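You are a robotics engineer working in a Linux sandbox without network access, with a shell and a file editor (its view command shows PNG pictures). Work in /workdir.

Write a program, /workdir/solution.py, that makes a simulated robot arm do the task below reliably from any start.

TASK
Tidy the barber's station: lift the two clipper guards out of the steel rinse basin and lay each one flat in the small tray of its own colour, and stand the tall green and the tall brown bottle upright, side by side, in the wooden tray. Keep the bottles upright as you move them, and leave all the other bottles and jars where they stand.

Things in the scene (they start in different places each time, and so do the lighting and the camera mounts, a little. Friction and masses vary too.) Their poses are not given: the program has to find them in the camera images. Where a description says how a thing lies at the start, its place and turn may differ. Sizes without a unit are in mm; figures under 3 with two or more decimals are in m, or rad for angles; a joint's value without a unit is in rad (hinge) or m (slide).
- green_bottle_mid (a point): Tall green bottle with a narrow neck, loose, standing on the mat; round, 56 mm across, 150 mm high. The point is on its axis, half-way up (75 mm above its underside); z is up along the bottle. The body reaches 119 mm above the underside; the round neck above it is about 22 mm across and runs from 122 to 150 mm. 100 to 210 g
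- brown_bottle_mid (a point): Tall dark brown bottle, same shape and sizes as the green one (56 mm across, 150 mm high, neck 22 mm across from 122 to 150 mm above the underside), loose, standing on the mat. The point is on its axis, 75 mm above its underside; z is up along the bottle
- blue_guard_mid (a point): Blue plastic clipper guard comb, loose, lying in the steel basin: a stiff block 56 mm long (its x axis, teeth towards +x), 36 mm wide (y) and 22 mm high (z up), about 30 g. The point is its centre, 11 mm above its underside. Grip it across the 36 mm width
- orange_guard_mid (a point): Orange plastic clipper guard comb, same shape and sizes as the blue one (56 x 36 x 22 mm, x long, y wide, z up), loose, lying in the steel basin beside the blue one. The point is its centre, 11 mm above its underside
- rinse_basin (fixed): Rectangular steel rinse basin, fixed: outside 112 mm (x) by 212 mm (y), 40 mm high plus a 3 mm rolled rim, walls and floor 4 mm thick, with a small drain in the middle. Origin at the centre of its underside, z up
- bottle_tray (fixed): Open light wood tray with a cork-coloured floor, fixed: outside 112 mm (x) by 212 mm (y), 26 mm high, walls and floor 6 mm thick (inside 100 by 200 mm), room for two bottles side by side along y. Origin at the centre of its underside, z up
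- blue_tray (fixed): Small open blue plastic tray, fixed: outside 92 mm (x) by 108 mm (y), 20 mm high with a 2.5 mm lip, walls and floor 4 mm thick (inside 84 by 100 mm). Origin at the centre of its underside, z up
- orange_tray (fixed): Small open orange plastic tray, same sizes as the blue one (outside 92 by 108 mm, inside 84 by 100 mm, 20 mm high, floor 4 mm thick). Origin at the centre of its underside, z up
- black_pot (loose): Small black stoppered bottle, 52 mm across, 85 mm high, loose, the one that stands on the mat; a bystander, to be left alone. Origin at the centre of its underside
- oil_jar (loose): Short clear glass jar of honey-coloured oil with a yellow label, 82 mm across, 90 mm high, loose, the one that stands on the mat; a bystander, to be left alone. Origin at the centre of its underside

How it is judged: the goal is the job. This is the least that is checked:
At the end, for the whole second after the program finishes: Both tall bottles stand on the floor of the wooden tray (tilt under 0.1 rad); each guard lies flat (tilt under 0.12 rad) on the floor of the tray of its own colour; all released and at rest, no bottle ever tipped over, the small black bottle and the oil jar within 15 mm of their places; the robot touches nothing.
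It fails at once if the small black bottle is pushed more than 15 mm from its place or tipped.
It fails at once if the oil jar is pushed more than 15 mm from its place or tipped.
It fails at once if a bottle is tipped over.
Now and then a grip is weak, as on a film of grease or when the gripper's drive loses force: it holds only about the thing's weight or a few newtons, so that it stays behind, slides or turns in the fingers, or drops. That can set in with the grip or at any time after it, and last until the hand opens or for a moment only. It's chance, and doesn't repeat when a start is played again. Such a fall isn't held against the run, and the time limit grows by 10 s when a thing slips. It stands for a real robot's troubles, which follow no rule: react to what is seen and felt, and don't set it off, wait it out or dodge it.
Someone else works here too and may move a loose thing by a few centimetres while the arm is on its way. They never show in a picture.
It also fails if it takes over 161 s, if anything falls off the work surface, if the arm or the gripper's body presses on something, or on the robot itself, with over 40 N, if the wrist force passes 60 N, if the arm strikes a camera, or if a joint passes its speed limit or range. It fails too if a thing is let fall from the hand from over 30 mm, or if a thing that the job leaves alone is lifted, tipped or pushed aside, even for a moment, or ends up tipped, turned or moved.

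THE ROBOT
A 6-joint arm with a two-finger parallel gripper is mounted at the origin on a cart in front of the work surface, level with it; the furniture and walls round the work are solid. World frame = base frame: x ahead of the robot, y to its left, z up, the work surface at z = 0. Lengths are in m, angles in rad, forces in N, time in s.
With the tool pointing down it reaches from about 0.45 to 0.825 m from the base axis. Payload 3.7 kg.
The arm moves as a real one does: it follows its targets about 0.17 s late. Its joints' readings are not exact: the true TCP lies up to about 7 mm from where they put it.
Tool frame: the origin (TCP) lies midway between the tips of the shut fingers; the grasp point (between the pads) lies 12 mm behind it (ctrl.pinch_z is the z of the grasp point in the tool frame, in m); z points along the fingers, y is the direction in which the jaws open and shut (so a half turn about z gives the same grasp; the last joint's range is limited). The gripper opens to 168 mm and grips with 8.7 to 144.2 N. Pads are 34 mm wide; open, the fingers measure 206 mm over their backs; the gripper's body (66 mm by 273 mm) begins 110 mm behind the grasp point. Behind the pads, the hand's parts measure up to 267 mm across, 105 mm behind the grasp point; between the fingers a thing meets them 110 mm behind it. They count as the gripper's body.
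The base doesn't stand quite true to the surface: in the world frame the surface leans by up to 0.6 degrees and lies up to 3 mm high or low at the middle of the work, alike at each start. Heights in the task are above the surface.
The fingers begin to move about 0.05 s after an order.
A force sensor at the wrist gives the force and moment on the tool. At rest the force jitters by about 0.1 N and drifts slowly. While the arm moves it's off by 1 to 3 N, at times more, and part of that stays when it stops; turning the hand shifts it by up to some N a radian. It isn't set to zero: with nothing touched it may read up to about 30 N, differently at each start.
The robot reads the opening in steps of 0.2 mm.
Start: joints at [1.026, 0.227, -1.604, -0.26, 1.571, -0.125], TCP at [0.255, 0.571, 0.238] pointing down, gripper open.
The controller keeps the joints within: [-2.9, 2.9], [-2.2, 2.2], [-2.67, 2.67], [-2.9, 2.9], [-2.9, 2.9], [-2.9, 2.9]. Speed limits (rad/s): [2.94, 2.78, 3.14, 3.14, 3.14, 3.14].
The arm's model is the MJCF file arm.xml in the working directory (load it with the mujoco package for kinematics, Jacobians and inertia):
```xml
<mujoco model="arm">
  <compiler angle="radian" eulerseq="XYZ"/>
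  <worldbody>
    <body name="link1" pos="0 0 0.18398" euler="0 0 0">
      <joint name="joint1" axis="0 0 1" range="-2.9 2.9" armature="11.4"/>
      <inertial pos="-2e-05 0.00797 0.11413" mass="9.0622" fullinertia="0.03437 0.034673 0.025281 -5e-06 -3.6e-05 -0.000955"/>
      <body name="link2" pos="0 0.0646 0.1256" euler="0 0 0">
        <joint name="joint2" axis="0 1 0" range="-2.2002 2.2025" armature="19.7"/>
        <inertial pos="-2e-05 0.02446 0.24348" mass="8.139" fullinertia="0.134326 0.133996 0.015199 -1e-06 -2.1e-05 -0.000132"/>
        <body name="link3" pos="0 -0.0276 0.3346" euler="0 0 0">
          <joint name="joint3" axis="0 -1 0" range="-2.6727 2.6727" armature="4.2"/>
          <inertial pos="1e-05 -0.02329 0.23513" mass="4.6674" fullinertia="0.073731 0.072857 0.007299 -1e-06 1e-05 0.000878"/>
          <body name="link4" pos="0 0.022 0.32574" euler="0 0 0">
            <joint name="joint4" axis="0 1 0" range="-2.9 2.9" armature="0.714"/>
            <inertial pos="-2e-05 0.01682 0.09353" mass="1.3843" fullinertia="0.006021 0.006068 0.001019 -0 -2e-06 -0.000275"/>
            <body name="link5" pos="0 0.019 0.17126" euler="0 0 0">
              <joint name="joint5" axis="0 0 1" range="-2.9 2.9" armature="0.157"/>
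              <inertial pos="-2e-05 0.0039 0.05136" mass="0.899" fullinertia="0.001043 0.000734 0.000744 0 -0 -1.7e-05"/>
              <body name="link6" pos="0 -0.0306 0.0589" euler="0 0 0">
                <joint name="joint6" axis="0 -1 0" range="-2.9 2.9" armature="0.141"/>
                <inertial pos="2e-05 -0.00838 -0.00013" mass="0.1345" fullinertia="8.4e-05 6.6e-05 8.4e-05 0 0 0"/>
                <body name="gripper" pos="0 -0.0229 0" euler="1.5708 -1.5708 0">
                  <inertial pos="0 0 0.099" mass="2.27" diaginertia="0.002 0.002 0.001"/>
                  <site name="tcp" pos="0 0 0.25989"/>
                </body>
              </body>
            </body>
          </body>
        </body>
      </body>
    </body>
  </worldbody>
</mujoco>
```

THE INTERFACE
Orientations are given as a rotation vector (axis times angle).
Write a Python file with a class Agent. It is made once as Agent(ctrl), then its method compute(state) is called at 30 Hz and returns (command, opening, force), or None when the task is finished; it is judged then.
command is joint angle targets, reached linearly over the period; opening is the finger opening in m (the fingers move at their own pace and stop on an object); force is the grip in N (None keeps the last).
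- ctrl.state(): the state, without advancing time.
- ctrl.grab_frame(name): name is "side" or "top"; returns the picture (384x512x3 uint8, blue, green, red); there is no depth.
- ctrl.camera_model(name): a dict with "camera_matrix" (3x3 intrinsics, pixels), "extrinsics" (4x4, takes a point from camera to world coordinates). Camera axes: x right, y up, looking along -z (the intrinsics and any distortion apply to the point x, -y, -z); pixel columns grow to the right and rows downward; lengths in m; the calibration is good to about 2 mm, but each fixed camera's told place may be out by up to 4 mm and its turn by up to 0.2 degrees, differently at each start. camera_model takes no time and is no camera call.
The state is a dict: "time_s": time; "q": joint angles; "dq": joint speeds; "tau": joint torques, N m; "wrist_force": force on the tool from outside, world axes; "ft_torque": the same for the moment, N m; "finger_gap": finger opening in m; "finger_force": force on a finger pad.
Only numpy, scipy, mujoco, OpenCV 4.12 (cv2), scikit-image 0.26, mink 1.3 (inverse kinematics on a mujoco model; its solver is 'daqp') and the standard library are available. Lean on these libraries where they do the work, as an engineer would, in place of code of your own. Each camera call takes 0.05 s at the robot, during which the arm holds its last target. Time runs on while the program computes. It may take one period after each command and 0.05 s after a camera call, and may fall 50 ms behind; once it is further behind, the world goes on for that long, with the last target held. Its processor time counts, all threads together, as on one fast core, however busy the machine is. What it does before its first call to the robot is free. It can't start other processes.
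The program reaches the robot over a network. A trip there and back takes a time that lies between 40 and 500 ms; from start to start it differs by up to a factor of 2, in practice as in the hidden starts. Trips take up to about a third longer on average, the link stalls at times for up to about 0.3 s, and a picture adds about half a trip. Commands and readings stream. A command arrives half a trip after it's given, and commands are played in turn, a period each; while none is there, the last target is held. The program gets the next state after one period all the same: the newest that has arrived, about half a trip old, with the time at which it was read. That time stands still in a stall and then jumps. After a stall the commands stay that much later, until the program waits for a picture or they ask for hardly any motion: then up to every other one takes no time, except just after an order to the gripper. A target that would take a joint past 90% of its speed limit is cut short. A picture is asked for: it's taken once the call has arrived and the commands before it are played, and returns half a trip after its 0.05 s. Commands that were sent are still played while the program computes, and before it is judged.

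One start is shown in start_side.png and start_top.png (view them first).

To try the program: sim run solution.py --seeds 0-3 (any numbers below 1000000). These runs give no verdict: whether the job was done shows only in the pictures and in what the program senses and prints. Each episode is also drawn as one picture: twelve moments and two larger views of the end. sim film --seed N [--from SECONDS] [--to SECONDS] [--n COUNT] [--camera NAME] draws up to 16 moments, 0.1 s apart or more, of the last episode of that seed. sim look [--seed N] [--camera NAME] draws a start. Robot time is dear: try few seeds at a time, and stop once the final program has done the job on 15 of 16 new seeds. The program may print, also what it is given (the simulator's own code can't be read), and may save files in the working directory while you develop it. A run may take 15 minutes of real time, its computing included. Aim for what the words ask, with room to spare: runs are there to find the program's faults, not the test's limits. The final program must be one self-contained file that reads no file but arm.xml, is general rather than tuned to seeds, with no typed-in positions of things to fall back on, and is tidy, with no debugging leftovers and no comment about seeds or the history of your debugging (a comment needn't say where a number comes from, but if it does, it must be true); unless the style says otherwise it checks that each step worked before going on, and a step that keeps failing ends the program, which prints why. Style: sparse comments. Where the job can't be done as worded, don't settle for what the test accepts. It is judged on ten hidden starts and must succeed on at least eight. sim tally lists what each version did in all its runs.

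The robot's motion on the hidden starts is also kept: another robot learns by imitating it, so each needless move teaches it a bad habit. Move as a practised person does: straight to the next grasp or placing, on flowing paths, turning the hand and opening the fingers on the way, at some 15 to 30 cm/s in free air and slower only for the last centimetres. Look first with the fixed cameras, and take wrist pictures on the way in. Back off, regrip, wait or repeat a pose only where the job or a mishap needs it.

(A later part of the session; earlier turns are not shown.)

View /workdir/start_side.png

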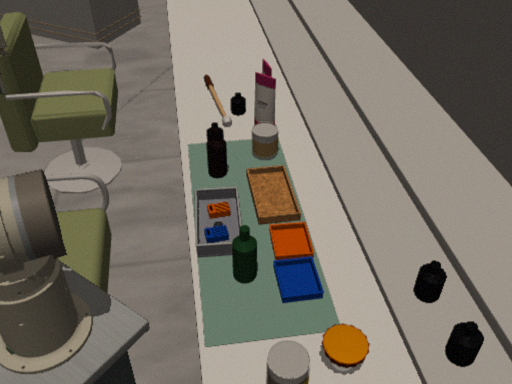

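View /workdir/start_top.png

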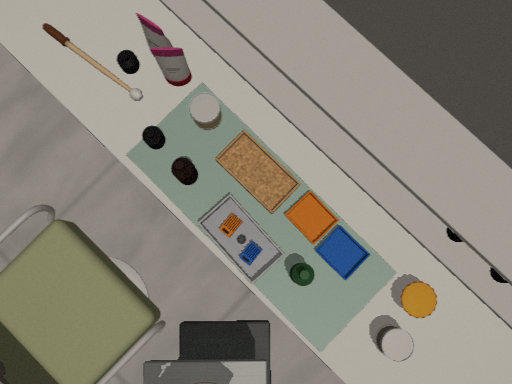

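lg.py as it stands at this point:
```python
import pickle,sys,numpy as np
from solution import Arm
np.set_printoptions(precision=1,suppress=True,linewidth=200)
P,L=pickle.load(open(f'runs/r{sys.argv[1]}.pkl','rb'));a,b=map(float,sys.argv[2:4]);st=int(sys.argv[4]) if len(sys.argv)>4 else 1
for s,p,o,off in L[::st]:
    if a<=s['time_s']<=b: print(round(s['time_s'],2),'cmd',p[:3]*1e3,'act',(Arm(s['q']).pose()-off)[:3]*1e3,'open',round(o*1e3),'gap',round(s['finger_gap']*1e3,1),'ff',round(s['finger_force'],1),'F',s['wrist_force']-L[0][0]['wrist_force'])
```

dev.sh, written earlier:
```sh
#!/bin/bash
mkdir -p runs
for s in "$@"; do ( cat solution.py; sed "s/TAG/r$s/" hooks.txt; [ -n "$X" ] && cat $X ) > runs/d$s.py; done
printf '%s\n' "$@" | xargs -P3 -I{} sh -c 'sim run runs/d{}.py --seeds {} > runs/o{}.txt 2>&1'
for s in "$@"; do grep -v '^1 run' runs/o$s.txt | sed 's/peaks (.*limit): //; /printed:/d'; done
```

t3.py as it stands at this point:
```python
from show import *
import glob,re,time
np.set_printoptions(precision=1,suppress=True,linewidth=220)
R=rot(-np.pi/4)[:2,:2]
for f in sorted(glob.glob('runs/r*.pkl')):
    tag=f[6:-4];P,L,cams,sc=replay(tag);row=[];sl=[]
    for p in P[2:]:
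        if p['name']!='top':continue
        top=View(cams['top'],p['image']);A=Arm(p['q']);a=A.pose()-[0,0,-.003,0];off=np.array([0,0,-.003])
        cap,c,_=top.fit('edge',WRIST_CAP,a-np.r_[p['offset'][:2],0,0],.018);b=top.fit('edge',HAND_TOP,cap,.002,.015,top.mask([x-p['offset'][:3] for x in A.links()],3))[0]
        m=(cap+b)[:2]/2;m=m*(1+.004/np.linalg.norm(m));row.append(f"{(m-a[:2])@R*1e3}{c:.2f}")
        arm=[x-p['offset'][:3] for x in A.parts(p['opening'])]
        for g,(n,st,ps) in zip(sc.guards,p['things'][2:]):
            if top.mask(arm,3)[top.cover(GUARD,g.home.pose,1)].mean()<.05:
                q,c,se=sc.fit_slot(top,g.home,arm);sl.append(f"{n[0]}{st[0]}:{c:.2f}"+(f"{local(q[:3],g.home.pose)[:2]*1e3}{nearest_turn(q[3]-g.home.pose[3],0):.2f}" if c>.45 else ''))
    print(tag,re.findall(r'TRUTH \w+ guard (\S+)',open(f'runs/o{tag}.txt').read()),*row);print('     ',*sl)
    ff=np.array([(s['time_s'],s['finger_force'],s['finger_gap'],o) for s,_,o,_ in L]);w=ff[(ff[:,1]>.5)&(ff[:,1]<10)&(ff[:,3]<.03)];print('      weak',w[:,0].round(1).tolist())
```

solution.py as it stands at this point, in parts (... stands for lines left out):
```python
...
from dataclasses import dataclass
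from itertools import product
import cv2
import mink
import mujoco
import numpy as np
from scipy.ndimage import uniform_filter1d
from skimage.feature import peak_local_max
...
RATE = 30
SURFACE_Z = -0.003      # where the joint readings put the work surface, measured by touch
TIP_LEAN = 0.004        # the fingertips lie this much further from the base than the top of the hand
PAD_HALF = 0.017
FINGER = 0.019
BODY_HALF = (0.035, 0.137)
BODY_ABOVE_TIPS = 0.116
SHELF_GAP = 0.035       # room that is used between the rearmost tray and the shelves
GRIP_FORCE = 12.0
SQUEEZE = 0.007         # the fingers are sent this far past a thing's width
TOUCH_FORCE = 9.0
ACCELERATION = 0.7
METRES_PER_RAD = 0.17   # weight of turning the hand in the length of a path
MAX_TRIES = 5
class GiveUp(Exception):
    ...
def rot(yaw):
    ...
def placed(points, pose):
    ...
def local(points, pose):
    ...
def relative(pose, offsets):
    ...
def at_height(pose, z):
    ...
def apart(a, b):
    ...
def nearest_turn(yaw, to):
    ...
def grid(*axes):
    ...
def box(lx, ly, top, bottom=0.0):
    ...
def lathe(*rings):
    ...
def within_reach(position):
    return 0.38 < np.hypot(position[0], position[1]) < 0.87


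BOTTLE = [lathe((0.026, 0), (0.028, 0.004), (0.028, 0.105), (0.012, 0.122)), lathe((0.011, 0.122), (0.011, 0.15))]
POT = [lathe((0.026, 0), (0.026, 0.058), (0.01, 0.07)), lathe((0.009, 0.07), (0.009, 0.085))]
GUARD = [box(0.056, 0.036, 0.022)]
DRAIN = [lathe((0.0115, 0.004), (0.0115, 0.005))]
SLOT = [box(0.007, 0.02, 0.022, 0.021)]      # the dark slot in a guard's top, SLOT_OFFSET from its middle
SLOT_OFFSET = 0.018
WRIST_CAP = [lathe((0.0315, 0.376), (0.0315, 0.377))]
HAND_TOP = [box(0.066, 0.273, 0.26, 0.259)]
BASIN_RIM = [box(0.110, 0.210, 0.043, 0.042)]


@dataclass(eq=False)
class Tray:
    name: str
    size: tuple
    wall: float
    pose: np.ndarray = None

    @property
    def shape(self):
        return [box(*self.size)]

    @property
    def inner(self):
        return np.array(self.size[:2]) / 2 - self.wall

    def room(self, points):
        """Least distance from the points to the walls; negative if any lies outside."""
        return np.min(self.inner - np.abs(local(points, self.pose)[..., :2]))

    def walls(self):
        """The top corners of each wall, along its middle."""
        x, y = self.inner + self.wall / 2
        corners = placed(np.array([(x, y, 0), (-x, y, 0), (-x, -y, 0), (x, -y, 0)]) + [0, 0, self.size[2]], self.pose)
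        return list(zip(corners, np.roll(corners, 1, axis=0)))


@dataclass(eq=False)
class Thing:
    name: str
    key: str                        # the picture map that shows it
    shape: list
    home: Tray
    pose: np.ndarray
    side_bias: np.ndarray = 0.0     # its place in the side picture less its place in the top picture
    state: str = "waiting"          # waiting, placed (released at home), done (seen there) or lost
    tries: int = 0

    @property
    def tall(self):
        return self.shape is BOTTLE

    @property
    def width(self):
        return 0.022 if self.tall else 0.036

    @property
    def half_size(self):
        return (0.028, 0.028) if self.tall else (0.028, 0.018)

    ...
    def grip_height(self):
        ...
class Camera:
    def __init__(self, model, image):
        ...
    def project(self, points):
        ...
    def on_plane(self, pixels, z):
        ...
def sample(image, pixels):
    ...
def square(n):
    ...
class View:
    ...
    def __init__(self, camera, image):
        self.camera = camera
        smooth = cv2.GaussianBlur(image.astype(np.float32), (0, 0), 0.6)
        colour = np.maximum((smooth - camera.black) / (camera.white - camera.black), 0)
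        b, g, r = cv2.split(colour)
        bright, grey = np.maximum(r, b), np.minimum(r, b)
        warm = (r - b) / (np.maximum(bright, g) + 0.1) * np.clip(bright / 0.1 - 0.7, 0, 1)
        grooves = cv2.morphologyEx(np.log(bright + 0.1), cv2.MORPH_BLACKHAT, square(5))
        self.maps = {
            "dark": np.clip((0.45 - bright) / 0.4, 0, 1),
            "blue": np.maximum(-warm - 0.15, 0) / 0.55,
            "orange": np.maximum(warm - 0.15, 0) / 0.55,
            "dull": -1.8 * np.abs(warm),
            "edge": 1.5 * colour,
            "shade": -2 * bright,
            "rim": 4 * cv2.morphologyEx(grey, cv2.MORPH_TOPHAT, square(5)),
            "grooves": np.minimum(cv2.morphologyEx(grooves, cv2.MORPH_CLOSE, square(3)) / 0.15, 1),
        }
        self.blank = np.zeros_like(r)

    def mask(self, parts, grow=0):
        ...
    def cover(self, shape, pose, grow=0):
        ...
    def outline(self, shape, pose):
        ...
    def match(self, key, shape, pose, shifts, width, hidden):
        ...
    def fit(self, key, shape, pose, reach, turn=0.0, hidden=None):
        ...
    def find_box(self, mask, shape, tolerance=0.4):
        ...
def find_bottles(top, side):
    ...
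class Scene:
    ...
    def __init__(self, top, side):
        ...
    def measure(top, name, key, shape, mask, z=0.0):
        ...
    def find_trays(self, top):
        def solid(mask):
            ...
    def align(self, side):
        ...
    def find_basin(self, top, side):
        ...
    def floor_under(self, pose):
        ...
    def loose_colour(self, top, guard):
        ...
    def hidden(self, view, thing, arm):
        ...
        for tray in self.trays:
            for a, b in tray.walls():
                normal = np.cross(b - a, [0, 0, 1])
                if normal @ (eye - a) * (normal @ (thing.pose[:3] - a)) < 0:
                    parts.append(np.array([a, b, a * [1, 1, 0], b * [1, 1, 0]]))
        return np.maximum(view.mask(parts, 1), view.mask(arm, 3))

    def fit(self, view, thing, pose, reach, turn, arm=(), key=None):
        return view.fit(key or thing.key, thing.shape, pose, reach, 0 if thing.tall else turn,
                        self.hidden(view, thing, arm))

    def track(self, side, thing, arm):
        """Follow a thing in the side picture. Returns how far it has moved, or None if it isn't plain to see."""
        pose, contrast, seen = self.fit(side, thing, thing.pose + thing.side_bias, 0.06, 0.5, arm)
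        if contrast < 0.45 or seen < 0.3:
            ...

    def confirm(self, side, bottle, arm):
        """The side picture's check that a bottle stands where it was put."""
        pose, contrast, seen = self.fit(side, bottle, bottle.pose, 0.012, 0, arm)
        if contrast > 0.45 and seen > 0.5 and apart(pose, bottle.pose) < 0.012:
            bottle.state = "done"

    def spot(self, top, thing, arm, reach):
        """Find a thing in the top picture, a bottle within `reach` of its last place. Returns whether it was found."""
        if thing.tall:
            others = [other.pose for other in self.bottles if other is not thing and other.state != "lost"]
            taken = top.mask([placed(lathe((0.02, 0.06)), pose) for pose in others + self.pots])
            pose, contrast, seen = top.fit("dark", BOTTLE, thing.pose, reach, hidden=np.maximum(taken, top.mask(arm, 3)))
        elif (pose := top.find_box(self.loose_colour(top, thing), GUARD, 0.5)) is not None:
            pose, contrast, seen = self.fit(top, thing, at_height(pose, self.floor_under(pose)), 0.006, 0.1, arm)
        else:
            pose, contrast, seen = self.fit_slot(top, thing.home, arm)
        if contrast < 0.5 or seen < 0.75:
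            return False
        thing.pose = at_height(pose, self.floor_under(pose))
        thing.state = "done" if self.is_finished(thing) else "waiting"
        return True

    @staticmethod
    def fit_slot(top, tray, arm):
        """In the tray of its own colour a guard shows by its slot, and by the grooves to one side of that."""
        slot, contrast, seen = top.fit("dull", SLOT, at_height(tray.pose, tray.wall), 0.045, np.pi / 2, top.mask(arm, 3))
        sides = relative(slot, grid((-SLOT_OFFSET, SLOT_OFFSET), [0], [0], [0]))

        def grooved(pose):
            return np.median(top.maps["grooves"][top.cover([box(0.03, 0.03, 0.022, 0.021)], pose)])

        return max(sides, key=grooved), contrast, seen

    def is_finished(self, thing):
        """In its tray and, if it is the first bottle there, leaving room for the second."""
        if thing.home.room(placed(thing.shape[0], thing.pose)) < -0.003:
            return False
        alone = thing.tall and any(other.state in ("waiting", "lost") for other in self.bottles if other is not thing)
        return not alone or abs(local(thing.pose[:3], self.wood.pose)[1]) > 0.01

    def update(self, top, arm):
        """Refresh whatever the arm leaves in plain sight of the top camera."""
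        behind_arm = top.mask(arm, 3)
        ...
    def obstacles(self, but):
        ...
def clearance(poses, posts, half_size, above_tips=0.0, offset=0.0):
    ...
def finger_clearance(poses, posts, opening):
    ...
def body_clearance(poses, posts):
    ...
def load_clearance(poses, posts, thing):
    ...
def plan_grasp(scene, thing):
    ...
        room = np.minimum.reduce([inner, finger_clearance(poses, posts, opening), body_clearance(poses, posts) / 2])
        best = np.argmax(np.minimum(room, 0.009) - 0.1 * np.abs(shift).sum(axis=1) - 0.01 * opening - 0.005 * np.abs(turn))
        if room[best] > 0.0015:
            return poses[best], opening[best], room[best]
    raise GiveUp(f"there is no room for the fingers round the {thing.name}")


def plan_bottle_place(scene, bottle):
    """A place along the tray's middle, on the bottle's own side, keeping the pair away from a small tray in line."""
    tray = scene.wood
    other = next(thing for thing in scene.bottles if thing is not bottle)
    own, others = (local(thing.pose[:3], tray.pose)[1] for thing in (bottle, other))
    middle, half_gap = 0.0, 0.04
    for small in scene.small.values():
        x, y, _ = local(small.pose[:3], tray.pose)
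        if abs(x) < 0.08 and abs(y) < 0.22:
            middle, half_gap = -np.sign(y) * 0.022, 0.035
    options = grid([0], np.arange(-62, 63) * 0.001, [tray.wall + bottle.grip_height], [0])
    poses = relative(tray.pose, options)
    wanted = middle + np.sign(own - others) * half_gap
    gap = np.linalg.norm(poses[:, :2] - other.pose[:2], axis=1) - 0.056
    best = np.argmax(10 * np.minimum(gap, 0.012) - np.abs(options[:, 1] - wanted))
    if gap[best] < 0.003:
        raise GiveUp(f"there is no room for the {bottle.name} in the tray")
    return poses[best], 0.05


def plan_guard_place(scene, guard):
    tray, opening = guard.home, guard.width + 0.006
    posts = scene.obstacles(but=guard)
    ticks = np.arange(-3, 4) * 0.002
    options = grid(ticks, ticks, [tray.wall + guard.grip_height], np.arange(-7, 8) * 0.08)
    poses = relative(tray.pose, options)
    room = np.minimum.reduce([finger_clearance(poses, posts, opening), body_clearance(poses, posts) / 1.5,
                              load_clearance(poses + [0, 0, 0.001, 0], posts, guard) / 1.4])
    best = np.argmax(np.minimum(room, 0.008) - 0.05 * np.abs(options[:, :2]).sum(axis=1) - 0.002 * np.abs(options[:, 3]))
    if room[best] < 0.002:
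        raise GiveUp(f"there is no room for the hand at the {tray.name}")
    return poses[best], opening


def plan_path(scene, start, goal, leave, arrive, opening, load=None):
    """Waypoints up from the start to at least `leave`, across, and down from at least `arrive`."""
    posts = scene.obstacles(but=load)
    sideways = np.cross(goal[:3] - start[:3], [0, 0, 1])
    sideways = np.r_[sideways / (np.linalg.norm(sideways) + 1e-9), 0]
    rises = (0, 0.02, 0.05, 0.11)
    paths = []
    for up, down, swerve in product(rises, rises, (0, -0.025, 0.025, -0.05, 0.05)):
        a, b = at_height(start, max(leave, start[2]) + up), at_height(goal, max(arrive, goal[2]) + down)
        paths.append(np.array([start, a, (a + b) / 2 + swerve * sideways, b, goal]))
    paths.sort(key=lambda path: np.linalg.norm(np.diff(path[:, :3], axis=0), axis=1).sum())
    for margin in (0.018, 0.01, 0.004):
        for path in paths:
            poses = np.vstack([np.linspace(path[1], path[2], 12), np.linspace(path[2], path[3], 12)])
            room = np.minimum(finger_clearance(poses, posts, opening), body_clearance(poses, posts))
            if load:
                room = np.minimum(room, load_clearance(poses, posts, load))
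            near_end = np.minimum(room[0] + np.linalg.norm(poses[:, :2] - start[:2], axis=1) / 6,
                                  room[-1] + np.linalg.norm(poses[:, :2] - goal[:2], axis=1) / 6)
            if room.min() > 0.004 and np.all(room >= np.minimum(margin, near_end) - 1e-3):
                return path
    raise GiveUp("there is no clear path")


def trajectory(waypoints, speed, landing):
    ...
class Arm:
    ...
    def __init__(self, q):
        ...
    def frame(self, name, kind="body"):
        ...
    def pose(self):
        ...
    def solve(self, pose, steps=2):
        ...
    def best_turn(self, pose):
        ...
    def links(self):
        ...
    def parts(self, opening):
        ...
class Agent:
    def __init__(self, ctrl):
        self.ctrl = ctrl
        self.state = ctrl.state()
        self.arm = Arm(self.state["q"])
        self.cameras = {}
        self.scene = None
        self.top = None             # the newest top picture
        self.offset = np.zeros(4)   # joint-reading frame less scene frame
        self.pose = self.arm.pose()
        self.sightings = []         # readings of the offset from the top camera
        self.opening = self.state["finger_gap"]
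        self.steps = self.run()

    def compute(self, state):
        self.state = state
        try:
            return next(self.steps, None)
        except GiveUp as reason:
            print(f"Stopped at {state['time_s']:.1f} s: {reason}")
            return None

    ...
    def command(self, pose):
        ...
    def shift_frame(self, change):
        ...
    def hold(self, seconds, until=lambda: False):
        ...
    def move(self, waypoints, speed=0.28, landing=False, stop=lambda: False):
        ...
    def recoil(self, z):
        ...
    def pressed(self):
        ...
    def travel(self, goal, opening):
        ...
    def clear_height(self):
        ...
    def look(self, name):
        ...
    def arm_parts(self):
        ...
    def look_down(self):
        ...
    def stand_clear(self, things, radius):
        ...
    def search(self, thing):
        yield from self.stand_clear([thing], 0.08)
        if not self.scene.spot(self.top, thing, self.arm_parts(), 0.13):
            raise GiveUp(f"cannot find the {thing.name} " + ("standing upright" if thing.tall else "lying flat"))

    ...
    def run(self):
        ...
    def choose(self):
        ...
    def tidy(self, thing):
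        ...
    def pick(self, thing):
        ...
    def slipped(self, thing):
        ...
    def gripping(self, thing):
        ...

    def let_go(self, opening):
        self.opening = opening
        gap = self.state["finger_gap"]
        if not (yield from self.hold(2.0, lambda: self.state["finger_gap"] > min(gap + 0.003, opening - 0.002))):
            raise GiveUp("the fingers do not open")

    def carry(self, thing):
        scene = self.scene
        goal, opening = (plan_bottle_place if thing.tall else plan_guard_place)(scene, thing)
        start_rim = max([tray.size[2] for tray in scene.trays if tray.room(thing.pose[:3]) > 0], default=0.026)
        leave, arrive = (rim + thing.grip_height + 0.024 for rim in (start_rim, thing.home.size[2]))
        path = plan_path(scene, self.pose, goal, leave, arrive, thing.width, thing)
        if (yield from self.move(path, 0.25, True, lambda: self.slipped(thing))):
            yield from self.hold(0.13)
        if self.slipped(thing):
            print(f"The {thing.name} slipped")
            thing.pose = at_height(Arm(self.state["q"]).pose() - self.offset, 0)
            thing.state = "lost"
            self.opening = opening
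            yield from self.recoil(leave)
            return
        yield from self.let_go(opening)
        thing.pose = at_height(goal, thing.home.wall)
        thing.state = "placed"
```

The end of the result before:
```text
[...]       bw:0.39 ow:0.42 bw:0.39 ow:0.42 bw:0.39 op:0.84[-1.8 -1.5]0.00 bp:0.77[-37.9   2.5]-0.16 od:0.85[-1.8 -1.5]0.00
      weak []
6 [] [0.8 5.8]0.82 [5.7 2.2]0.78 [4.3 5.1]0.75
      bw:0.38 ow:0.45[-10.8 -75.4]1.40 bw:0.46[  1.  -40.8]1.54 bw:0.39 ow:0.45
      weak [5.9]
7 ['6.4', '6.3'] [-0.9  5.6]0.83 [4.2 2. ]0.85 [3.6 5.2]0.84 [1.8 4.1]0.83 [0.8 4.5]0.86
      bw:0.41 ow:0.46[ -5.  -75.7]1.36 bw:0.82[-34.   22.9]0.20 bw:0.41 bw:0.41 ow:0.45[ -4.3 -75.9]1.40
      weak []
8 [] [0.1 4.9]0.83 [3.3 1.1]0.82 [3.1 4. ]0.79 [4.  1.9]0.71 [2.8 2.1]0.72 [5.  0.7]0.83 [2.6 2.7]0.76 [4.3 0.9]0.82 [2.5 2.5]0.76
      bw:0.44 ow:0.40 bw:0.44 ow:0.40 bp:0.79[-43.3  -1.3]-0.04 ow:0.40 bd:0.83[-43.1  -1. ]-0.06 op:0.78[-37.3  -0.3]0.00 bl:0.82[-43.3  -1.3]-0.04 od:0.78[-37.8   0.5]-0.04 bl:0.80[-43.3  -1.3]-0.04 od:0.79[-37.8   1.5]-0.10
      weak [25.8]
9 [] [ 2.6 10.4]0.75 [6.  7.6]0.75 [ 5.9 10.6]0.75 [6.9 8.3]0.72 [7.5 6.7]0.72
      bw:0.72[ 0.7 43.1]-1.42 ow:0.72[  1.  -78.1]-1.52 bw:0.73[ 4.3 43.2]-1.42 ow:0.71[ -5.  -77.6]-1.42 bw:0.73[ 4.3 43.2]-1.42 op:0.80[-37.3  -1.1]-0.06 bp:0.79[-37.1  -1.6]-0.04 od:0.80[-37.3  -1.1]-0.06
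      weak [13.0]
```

```bash
cd /workdir; python - <<'E'
s=open('solution.py').read()
def rep(a,b):
    global s
    assert s.count(a)==1,(s.count(a),a)
    s=s.replace(a,b)
a=s.index("    def spot(self, top");b=s.index("    def is_finished(")
s=s[:a]+'''    def spot(self, top, thing, arm, reach):
        """Find a thing in the top picture, a bottle within `reach` of its last place. Returns whether it was found."""
        fits = [self.fit_bottle(top, thing, arm, reach)] if thing.tall else self.fit_guard(top, thing, arm)
        for pose, contrast, seen in fits:
            if contrast > 0.5 and seen > 0.75:
                thing.pose = at_height(pose, self.floor_under(pose))
                thing.state = "done" if self.is_finished(thing) else "waiting"
                return True
        return False

    def fit_bottle(self, top, bottle, arm, reach):
        others = [other.pose for other in self.bottles if other is not bottle and other.state != "lost"]
        taken = top.mask([placed(lathe((0.04, 0.06)), pose) for pose in others + self.pots])
        dark = top.maps["dark"] > 0.5
        return top.fit("dark", BOTTLE, bottle.pose, reach, hidden=np.maximum(taken * dark, top.mask(arm, 3)))

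    def fit_guard(self, top, guard, arm):
        """Candidate fits: by its colour, or else, in the tray of the same colour, by its slot and its grooves."""
        pose = top.find_box(self.loose_colour(top, guard), GUARD, 0.5)
        if pose is not None:
            yield self.fit(top, guard, at_height(pose, self.floor_under(pose)), 0.01, 0.15, arm)
        coloured = cv2.morphologyEx((top.maps[guard.key] > 0.45).astype(np.float32), cv2.MORPH_CLOSE, square(7))
        hidden = np.maximum(1 - coloured * top.cover(guard.home.shape, guard.home.pose), top.mask(arm, 3))
        slot, contrast, seen = top.fit("dull", SLOT, at_height(guard.home.pose, guard.home.wall), 0.05, np.pi / 2, hidden)

        def grooved(side):
            teeth = relative(slot, grid([side * 0.026], [0], [0], [0]))[0]
            return np.percentile(top.maps["grooves"][top.cover([box(0.026, 0.024, 0.022, 0.021)], teeth)], 15)

        yield relative(slot, grid([max((-1, 1), key=grooved) * SLOT_OFFSET], [0], [0], [0]))[0], contrast, seen

'''+s[b:]
rep('''    def fit(self, view, thing, pose, reach, turn, arm=(), key=None):
        return view.fit(key or thing.key, thing.shape, pose, reach, 0 if thing.tall else turn,
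                        self.hidden(view, thing, arm))''','''    def fit(self, view, thing, pose, reach, turn, arm=()):
        return view.fit(thing.key, thing.shape, pose, reach, 0 if thing.tall else turn, self.hidden(view, thing, arm))''')
a=s.index("def plan_bottle_place");b=s.index("def plan_path")
blk=s[a:b]
blk=blk.replace("def plan_guard_place(scene, guard):\n",'''def plan_guard_place(scene, guard, held_at):
    """The hand's pose in the small tray, for a guard whose middle lies `held_at` along the pads."""
''')
blk=blk.replace('''    poses = relative(tray.pose, options)
    room = np.minimum.reduce([finger''','''    places = relative(tray.pose, options)
    poses = places - held_at * np.c_[np.cos(places[:, 3]), np.sin(places[:, 3]), np.zeros((len(places), 2))]
    room = np.minimum.reduce([finger''').replace("load_clearance(poses + [0, 0, 0.001, 0], posts, guard)","load_clearance(places, posts, guard)")
s=s[:a]+blk+s[b:]
rep('''        yield from self.stand_clear([thing], 0.08)
        if not self.scene.spot(self.top, thing, self.arm_parts(), 0.13):
            raise GiveUp(''','''        for radius in (0.07, 0.15):
            yield from self.stand_clear([thing], radius)
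            if self.scene.spot(self.top, thing, self.arm_parts(), radius + 0.03):
                return
        raise GiveUp(''')
a=s.index("    def carry(")
s=s[:a]+'''    def carry(self, thing):
        scene = self.scene
        if thing.tall:
            goal, opening = plan_bottle_place(scene, thing)
        else:
            goal, opening = plan_guard_place(scene, thing, local(thing.pose[:3], self.pose)[0])
        start_rim = max([tray.size[2] for tray in scene.trays if tray.room(thing.pose[:3]) > 0], default=0.026)
        leave, arrive = (rim + thing.grip_height + 0.024 for rim in (start_rim, thing.home.size[2]))
        path = plan_path(scene, self.pose, goal, leave, arrive, thing.width, thing)

        def faltering():
            """The grip has just weakened, and the fingers are about to come down where the thing would land."""
            weak_for = self.state["time_s"] - self.last_firm
            return 0 < weak_for < 0.35 and apart(self.pose, goal) < 0.02 and self.pose[2] > thing.home.wall + thing.height

        if not (yield from self.move(path, 0.25, True, lambda: self.slipped(thing) or faltering())):
            if not (yield from self.hold(0.3, lambda: self.slipped(thing))):
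                yield from self.move([self.pose, at_height(goal, self.pose[2]), goal], 0.15, True, lambda: self.slipped(thing))
        if (yield from self.hold(0.17, lambda: self.slipped(thing))):
            print(f"The {thing.name} slipped")
            hand = Arm(self.state["q"]).pose() - self.offset
            if apart(hand, thing.pose) > 0.015:
                thing.pose, thing.state = at_height(hand, 0), "lost"
            self.opening = opening
            yield from self.recoil(leave)
            return
        yield from self.let_go(opening)
        thing.pose, thing.state = at_height(goal, thing.home.wall), "placed"
'''
rep('''    @property
    def half_size''','''    @property
    def height(self):
        return self.shape[-1][:, 2].max()

    @property
    def half_size''')
rep('''        self.state = state
        try:''','''        self.state = state
        if state["finger_force"] > 0.8 * GRIP_FORCE:
            self.last_firm = state["time_s"]
        try:''')
rep("        self.steps = self.run()","        self.last_firm = 0.0        # when the grip last had its full force\n        self.steps = self.run()")
open('solution.py','w').write(s)
t=open('t3.py').read().replace("q,c,se=sc.fit_slot(top,g.home,arm);","q,c,se=list(sc.fit_guard(top,g,arm))[-1];c*=se>.75;").replace("print(tag,re.findall(r'TRUTH \\w+ guard (\\S+)',open(f'runs/o{tag}.txt').read()),*row);","")
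open('t3.py','w').write(t)
E
python t3.py | grep -v weak
```

```text
      bw:0.00 ow:0.00 bw:0.00 bw:0.00 bw:0.00 ow:0.00
      bw:0.00 ow:0.00 ow:0.00 ow:0.00 bw:0.00 ow:0.00
      bw:0.00 ow:0.00 bw:0.00 ow:0.00 bw:0.00 bw:0.00 bw:0.00 ow:0.00
      bw:0.00 ow:0.00 bw:0.00 ow:0.00 bw:0.00 ow:0.00 bw:0.00 ow:0.00 bp:0.59[-0.7 -4.1]-0.04 ow:0.00 op:0.66[-0.4 -1.8]-0.04
      bw:0.00 ow:0.00 ow:0.00 bw:0.00 bw:0.00 bp:0.72[-0.9 -2.4]-0.04 op:0.72[5.3 0.1]0.00 bw:0.70[-0.8 -1.8]0.00 ol:0.73[5.3 0.1]0.00
      bw:0.00 ow:0.00 bw:0.00 ow:0.00 ow:0.00 ow:0.00 bw:0.00 ow:0.00
      bw:0.00 ow:0.00 bw:0.00 ow:0.00 bw:0.00 bw:0.00 bw:0.00 ow:0.00
      bw:0.00 ow:0.00 bw:0.00 ow:0.00 bw:0.00 op:0.84[-1.8 -1.5]0.00 bp:0.77[-2.3 -3.2]-0.16 od:0.85[-1.8 -1.5]0.00
      bw:0.00 ow:0.00 bw:0.00 bw:0.00 ow:0.00
      bw:0.00 ow:0.00 bw:0.00 bw:0.00 bw:0.00 ow:0.00
      bw:0.00 ow:0.00 bw:0.00 ow:0.00 bp:0.79[-7.3 -2.7]-0.04 ow:0.00 bd:0.83[-7.2 -3.2]-0.06 op:0.78[-1.3 -0.3]0.00 bl:0.82[-7.3 -2.7]-0.04 od:0.78[-1.9 -1. ]-0.04 bl:0.80[-7.3 -2.7]-0.04 od:0.79[-1.9 -2.1]-0.10
      bw:0.00 ow:0.00 bw:0.00 ow:0.00 bw:0.00 op:0.80[-1.4 -3.3]-0.06 bp:0.79[-1.1 -3.1]-0.04 od:0.80[-1.4 -3.3]-0.06
```

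```bash
cd /workdir; sed -i 's/"dull": -1.8 \*/"dull": -2.5 */' solution.py; python - <<'E'
h=open('hooks.txt').read()
h=h.replace("d=f[0]-t.side_bias-p","d=f[0]-p").replace("if r is None or len(s.L)%30==0 and False: s.dump()","""w=st['finger_force']
        if len(s.L)>3 and s.L[-3][0]['finger_force']>11 and .5<w<9.6 and s.L[-2][0]['finger_force']<11 and s.opening<.03: print('WEAK',round(st['time_s'],2),round(w,1),s.pose[2].round(3))
        if r is None: s.dump()""")
open('hooks.txt','w').write(h)
E
./dev.sh 6 20 21 22 23 24
```

```text
seed 6: ran (31.45 s, 0.48 s of it while the program computed)
  {'wrist_N': 7.07, 'joint_speed': 0.33}
    3.7 hand [-1.5 -5.3] [] dar0.71/1.0 ora0.84/1.0 edg0.83/1.0 edg0.49/0.6
    track left bottle [-0.4  0.7] 0.0 c 0.75 seen 0.84
    10.2 hand [-6.2 -2.1] [('left b', 'done', [0.7, 0.1])] dar0.84/1.0 blu0.86/1.0 edg0.78/1.0 edg0.64/0.7
    track right bottle [-0.4  1. ] 0.0 c 0.88 seen 0.75
    16.6 hand [-4.5 -4.8] [('right ', 'done', [-2.3, 1.9])] dar0.83/0.9 dar0.85/0.9 edg0.74/1.0 edg0.53/0.7
    track blue guard [-0.3  0.3] 0.02 c 0.87 seen 1.0
    23.5 hand [-6.3 -2.5] [('blue g', 'done', [-0.0, -3.3])] dar0.82/0.9 dar0.84/0.9 dul0.83/1.0 edg0.66/1.0 edg0.44/0.7
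    track orange guard [0. 0.] 0.0 c 0.97 seen 0.61
    29.8 hand [-5.6 -2.3] [('orange', 'done', [-0.6, -0.3])] dar0.82/0.9 dar0.84/0.9 dul0.83/1.0 dul0.88/1.0 edg0.66/1.0 edg0.55/0.7
    Done at 29.8 s
seed 6 drawn, picture: /workdir/pics/film_36_6.png
seed 20: ran (31.85 s, 0.34 s of it while the program computed)
  {'wrist_N': 5.69, 'joint_speed': 0.33}
    3.7 hand [-1.5 -2.5] [] dar0.81/1.0 blu0.92/1.0 edg0.67/1.0 edg0.52/0.6
    track left bottle [-0.6  0. ] 0.0 c 0.72 seen 0.82
    10.4 hand [-6.6  0.9] [('left b', 'done', [0.8, 0.0])] dar0.87/1.0 ora0.95/1.0 edg0.66/1.0 edg0.63/0.7
    track right bottle [0.  1.1] 0.0 c 0.87 seen 0.72
    17.2 hand [-6.  0.] [('right ', 'done', [-2.0, 2.8])] dar0.91/0.9 dar0.85/0.9 edg0.66/1.0 edg0.52/0.7
    track orange guard [-0.3 -0.3] 0.0 c 0.94 seen 1.0
    23.3 hand [-8.7  1. ] [('orange', 'done', [5.3, -0.3])] dar0.92/0.9 dar0.85/0.9 dul0.78/1.0 edg0.58/1.0 edg0.45/0.7
    track blue guard [-0.1  0.7] 0.04 c 0.95 seen 0.67
    29.9 hand [-7.1  1.3] [('blue g', 'done', [-0.5, -3.2])] dar0.92/0.9 dar0.85/0.9 dul0.86/1.0 dul0.78/1.0 edg0.76/1.0 edg0.58/0.6
    Done at 29.9 s
seed 20 drawn, picture: /workdir/pics/film_38_20.png
seed 21: ran (34.38 s, 0.39 s of it while the program computed)
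  {'wrist_N': 7.32, 'joint_speed': 0.31}
    3.7 hand [  0.8 -10.8] [] dar0.92/1.0 blu0.91/1.0 edg0.84/1.0 edg0.55/0.6
    track left bottle [0. 0.] 0.0 c 0.81 seen 0.87
    WEAK 6.08 3.1 0.153
    The left bottle slipped
    7.2 hand [ -0.1 -11. ] [] dar0.91/1.0 blu0.92/1.0 edg0.83/1.0 edg0.57/0.6
    track left bottle [-0.  -2.3] 0.0 c 0.81 seen 0.85
    13.7 hand [-4.3 -5.3] [('left b', 'done', [0.4, -1.8])] dar0.82/1.0 blu0.91/1.0 ora0.89/1.0 edg0.85/1.0 edg0.72/0.7
    track right bottle [0.  0.8] 0.0 c 0.84 seen 0.72
    20.0 hand [-3.2 -9.3] [('right ', 'done', [-1.4, 2.0])] dar0.85/0.9 dar0.84/0.9 edg0.79/1.0 edg0.68/0.6
    track blue guard [ 0.  -0.6] 0.0 c 0.86 seen 1.0
    26.1 hand [-4.2 -6.9] [('blue g', 'done', [-0.6, -2.1])] dar0.85/0.9 dar0.84/0.9 dul0.83/1.0 edg0.77/1.0 edg0.65/0.7
    track orange guard [-0.6 -0.6] -0.01 c 0.83 seen 0.8
    WEAK 29.48 2.3 0.075
    32.7 hand [-3.9 -3.7] [('orange', 'done', [-0.1, -1.0])] dar0.85/0.9 dar0.85/0.9 dul0.83/1.0 dul0.88/1.0 edg0.62/1.0 edg0.43/0.7
    Done at 32.7 s
seed 21 drawn, picture: /workdir/pics/film_37_21.png
seed 22: ran (31.9 s, 0.43 s of it while the program computed)
  {'wrist_N': 7.93, 'joint_speed': 0.31}
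    3.9 hand [-1.3 -4. ] [] dar0.91/1.0 ora0.88/0.9 edg0.82/1.0 edg0.58/0.6
    track left bottle [ 0.6 -0. ] 0.0 c 0.7 seen 0.84
    10.4 hand [-4.3 -0.4] [('left b', 'done', [-0.3, -0.3])] dar0.87/1.0 blu0.88/1.0 ora0.84/1.0 edg0.78/1.0 edg0.63/0.7
    track right bottle [-0.3 -0.3] 0.0 c 0.82 seen 0.74
    17.0 hand [-2.9 -3.4] [('right ', 'done', [-1.2, 1.1])] dar0.91/0.9 dar0.87/0.9 edg0.73/1.0 edg0.54/0.7
    track blue guard [0.3 0.3] 0.01 c 0.9 seen 1.0
    23.3 hand [-2.9 -0.8] [('blue g', 'done', [-2.2, -1.7])] dar0.91/0.9 dar0.86/0.9 dul0.88/1.0 edg0.65/1.0 edg0.46/0.7
    track orange guard [0.4 0.4] -0.01 c 0.89 seen 0.91
    30.1 hand [-4.1  1. ] [('orange', 'done', [-0.8, -1.4])] dar0.91/0.9 dar0.86/0.9 dul0.88/1.0 dul0.85/1.0 edg0.81/1.0 edg0.45/0.6
    Done at 30.1 s
seed 22 drawn, picture: /workdir/pics/film_39_22.png
seed 23: ran (31.83 s, 0.4 s of it while the program computed)
  {'wrist_N': 7.0, 'joint_speed': 0.33}
    3.7 hand [-2.6 -5. ] [] dar0.79/1.0 blu0.92/1.0 ora0.95/1.0 edg0.68/1.0 edg0.57/0.6
    track left bottle [-0.4 -1.3] 0.0 c 0.78 seen 0.85
    9.8 hand [-4.6 -4. ] [('left b', 'done', [0.3, -1.1])] dar0.89/1.0 blu0.93/1.0 ora0.95/1.0 edg0.65/1.0 edg0.76/0.7
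    track right bottle [-0.3  0.3] 0.0 c 0.86 seen 0.73
    15.8 hand [-5.5 -2.8] [] edg0.64/1.0 edg0.80/0.7
    track blue guard [0.3 0.3] -0.01 c 0.91 seen 0.66
    23.2 hand [-5.4 -2.3] [('blue g', 'done', [-1.1, -3.3])] dul0.73/1.0 edg0.62/1.0 edg0.82/0.6
    track orange guard [0. 0.] 0.0 c 0.94 seen 1.0
    30.1 hand [-5.4 -2.3] [('blue g', 'done', [-0.6, 2.9]), ('orange', 'done', [-1.8, -0.7])] dul0.79/1.0 dul0.85/1.0 edg0.44/1.0
    Done at 30.1 s
seed 23 drawn, picture: /workdir/pics/film_40_23.png
seed 24: stopped at 24.84 s: the force at the wrist passed 60 N (24.84 s, 0.35 s of it while the program computed)
  {'wrist_N': 69.46, 'joint_speed': 0.34}
    3.7 hand [ 7.3 -5.8] [] dar0.81/1.0 blu0.88/1.0 ora0.88/1.0 edg0.80/1.0 edg0.44/0.6
    track left bottle [-0.3 -1.7] 0.0 c 0.83 seen 0.84
    The left bottle slipped
    7.4 hand [ 4.1 -5.5] [] dar0.81/1.0 blu0.88/1.0 ora0.88/1.0 edg0.80/1.0 edg0.50/0.6
    track left bottle [ 0.3 -2.5] 0.0 c 0.84 seen 0.83
    13.6 hand [ 1.  -4.2] [('left b', 'done', [1.1, -1.7])] dar0.86/1.0 blu0.89/1.0 ora0.88/1.0 edg0.78/1.0 edg0.58/0.7
    track right bottle [0. 0.] 0.0 c 0.87 seen 0.72
    19.6 hand [ 2.7 -5.1] [] edg0.74/1.0 edg0.46/0.7
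    track orange guard [0.3 0.3] 0.0 c 0.95 seen 0.62
seed 24 drawn, picture: /workdir/pics/film_41_24.png
```

```bash
cd /workdir; sim film --seed 24 --from 22.6 --to 24.84 --n 12 --camera side; python lg.py 24 5.7 6.6 2; python lg.py 21 29.2 30.6 2
```

View /workdir/pics/film_41_24.png

```text
picture: /workdir/pics/part_0_24.png
5.73 cmd [632.9  61.8 128. ] act [633.2  61.7 128.5] open 15 gap 46.7 ff 0.0 F [-0.3 -0.2 -0.2]
5.81 cmd [632.9  61.8 128. ] act [633.1  61.7 128.5] open 15 gap 35.1 ff 0.0 F [-0.1  0.1 -0.1]
5.88 cmd [632.9  61.8 128. ] act [633.1  61.8 128.4] open 15 gap 24.7 ff 0.0 F [-0.2  0.2  0. ]
5.95 cmd [632.9  61.8 128.9] act [633.1  61.8 128.3] open 15 gap 22.0 ff 12.0 F [-0.2  0.1  1.2]
5.97 cmd [632.9  61.8 131.8] act [633.1  61.8 128.3] open 15 gap 22.0 ff 12.0 F [0.  0.1 1.4]
6.06 cmd [632.9  61.8 138. ] act [633.1  61.8 128.3] open 15 gap 22.0 ff 12.0 F [0.1 0.3 1.8]
6.14 cmd [632.9  61.8 147.2] act [633.1  61.8 128.2] open 15 gap 22.0 ff 12.0 F [-0.3 -0.2  0.9]
6.21 cmd [632.5  61.5 157.1] act [633.1  61.8 128.2] open 15 gap 22.0 ff 12.0 F [ 0.1 -0.2  0.5]
6.28 cmd [630.1  59.2 164.9] act [632.9  61.8 128.1] open 15 gap 22.0 ff 12.0 F [ 0.8 -0.3  1.2]
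6.33 cmd [624.6  54.1 171. ] act [631.8  61.9 128. ] open 15 gap 22.0 ff 12.0 F [-0.1 -0.2 -2.3]
6.41 cmd [616.   46.1 175.3] act [630.8  61.9 130.7] open 15 gap 22.0 ff 12.0 F [-0.1  0.1 -3.5]
6.47 cmd [604.9  35.7 177.5] act [631.   61.9 137.5] open 15 gap 22.0 ff 12.0 F [-0.1  0.1 -2. ]
6.54 cmd [592.8  24.4 178. ] act [631.6  61.9 147.2] open 15 gap 21.4 ff 11.9 F [ 1.1  0.4 -0.5]
29.23 cmd [ 453.5 -237.7   74.8] act [ 464.6 -149.7   70.5] open 29 gap 36.5 ff 11.7 F [0.5 3.  1.2]
29.32 cmd [ 451.7 -254.2   74.7] act [ 462.8 -167.5   74.9] open 29 gap 36.5 ff 11.7 F [-0.6  1.2  1.6]
29.38 cmd [ 450.  -270.8   74.7] act [ 461.1 -183.1   76.3] open 29 gap 36.5 ff 11.7 F [-0.3  0.4  0.7]
29.45 cmd [ 448.2 -287.4   74.7] act [ 459.  -199.3   76.4] open 29 gap 35.9 ff 6.8 F [ 0.4 -0.2  0.3]
29.5 cmd [ 446.4 -303.9   74.6] act [ 457.3 -211.7   76.1] open 29 gap 35.9 ff 1.8 F [-0.8 -0.1 -1. ]
29.57 cmd [ 444.6 -320.5   74.6] act [ 455.  -230.2   75.7] open 29 gap 35.9 ff 12.0 F [-0.  -1.1 -0.3]
29.63 cmd [ 442.8 -337.    73.9] act [ 453.3 -244.6   75.5] open 29 gap 35.9 ff 12.0 F [ 0.4 -0.6  0.4]
29.73 cmd [ 441.2 -351.9   71.6] act [ 450.8 -267.4   75.4] open 29 gap 35.9 ff 12.0 F [ 1.5 -0.4 -1.3]
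29.77 cmd [ 440.  -363.3   67.1] act [ 449.7 -277.7   75.4] open 29 gap 35.9 ff 12.0 F [ 0.6 -0.1  0.1]
29.85 cmd [ 439.2 -370.3   60.9] act [ 447.5 -298.5   75.4] open 29 gap 35.9 ff 12.0 F [-0.6  1.5  0.6]
29.91 cmd [ 438.9 -373.3   53. ] act [ 446.1 -313.    75.3] open 29 gap 35.9 ff 12.0 F [0.3 0.  0.2]
29.98 cmd [ 438.9 -373.8   44.1] act [ 444.3 -331.5   74.8] open 29 gap 35.9 ff 12.0 F [ 0.2 -0.2  0.6]
30.05 cmd [ 438.9 -373.8   36.5] act [ 442.7 -346.4   72.8] open 29 gap 35.9 ff 12.0 F [-0.8 -2.5  2. ]
30.12 cmd [ 438.9 -373.8   30.2] act [ 441.  -358.1   68.6] open 29 gap 35.9 ff 12.0 F [-0.6 -3.4  0.4]
30.17 cmd [ 438.9 -373.8   25.1] act [ 440.1 -364.6   64.4] open 29 gap 35.9 ff 12.0 F [ 0.1 -2.1  0.7]
30.25 cmd [ 438.9 -373.8   20.9] act [ 439.2 -370.6   55.1] open 29 gap 35.9 ff 12.0 F [-0.1 -2.  -0.2]
30.31 cmd [ 438.9 -373.8   17.5] act [ 438.9 -372.1   47.9] open 29 gap 35.9 ff 12.0 F [-0.4 -0.7 -0.9]
30.38 cmd [ 438.9 -373.8   14.8] act [ 439.2 -372.9   39.4] open 29 gap 35.9 ff 12.0 F [ 0.2 -1.1 -0.8]
30.46 cmd [ 438.9 -373.8   13.1] act [ 439.2 -372.9   31.9] open 29 gap 35.9 ff 12.0 F [ 0.4 -0.7 -0.6]
30.52 cmd [ 438.9 -373.8   12.2] act [ 439.3 -373.    27.1] open 29 gap 35.9 ff 12.0 F [ 1.  -0.5 -0.6]
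30.58 cmd [ 438.9 -373.8   12. ] act [ 439.3 -373.    22.7] open 29 gap 35.9 ff 12.0 F [ 0.1 -1.1  0. ]
```

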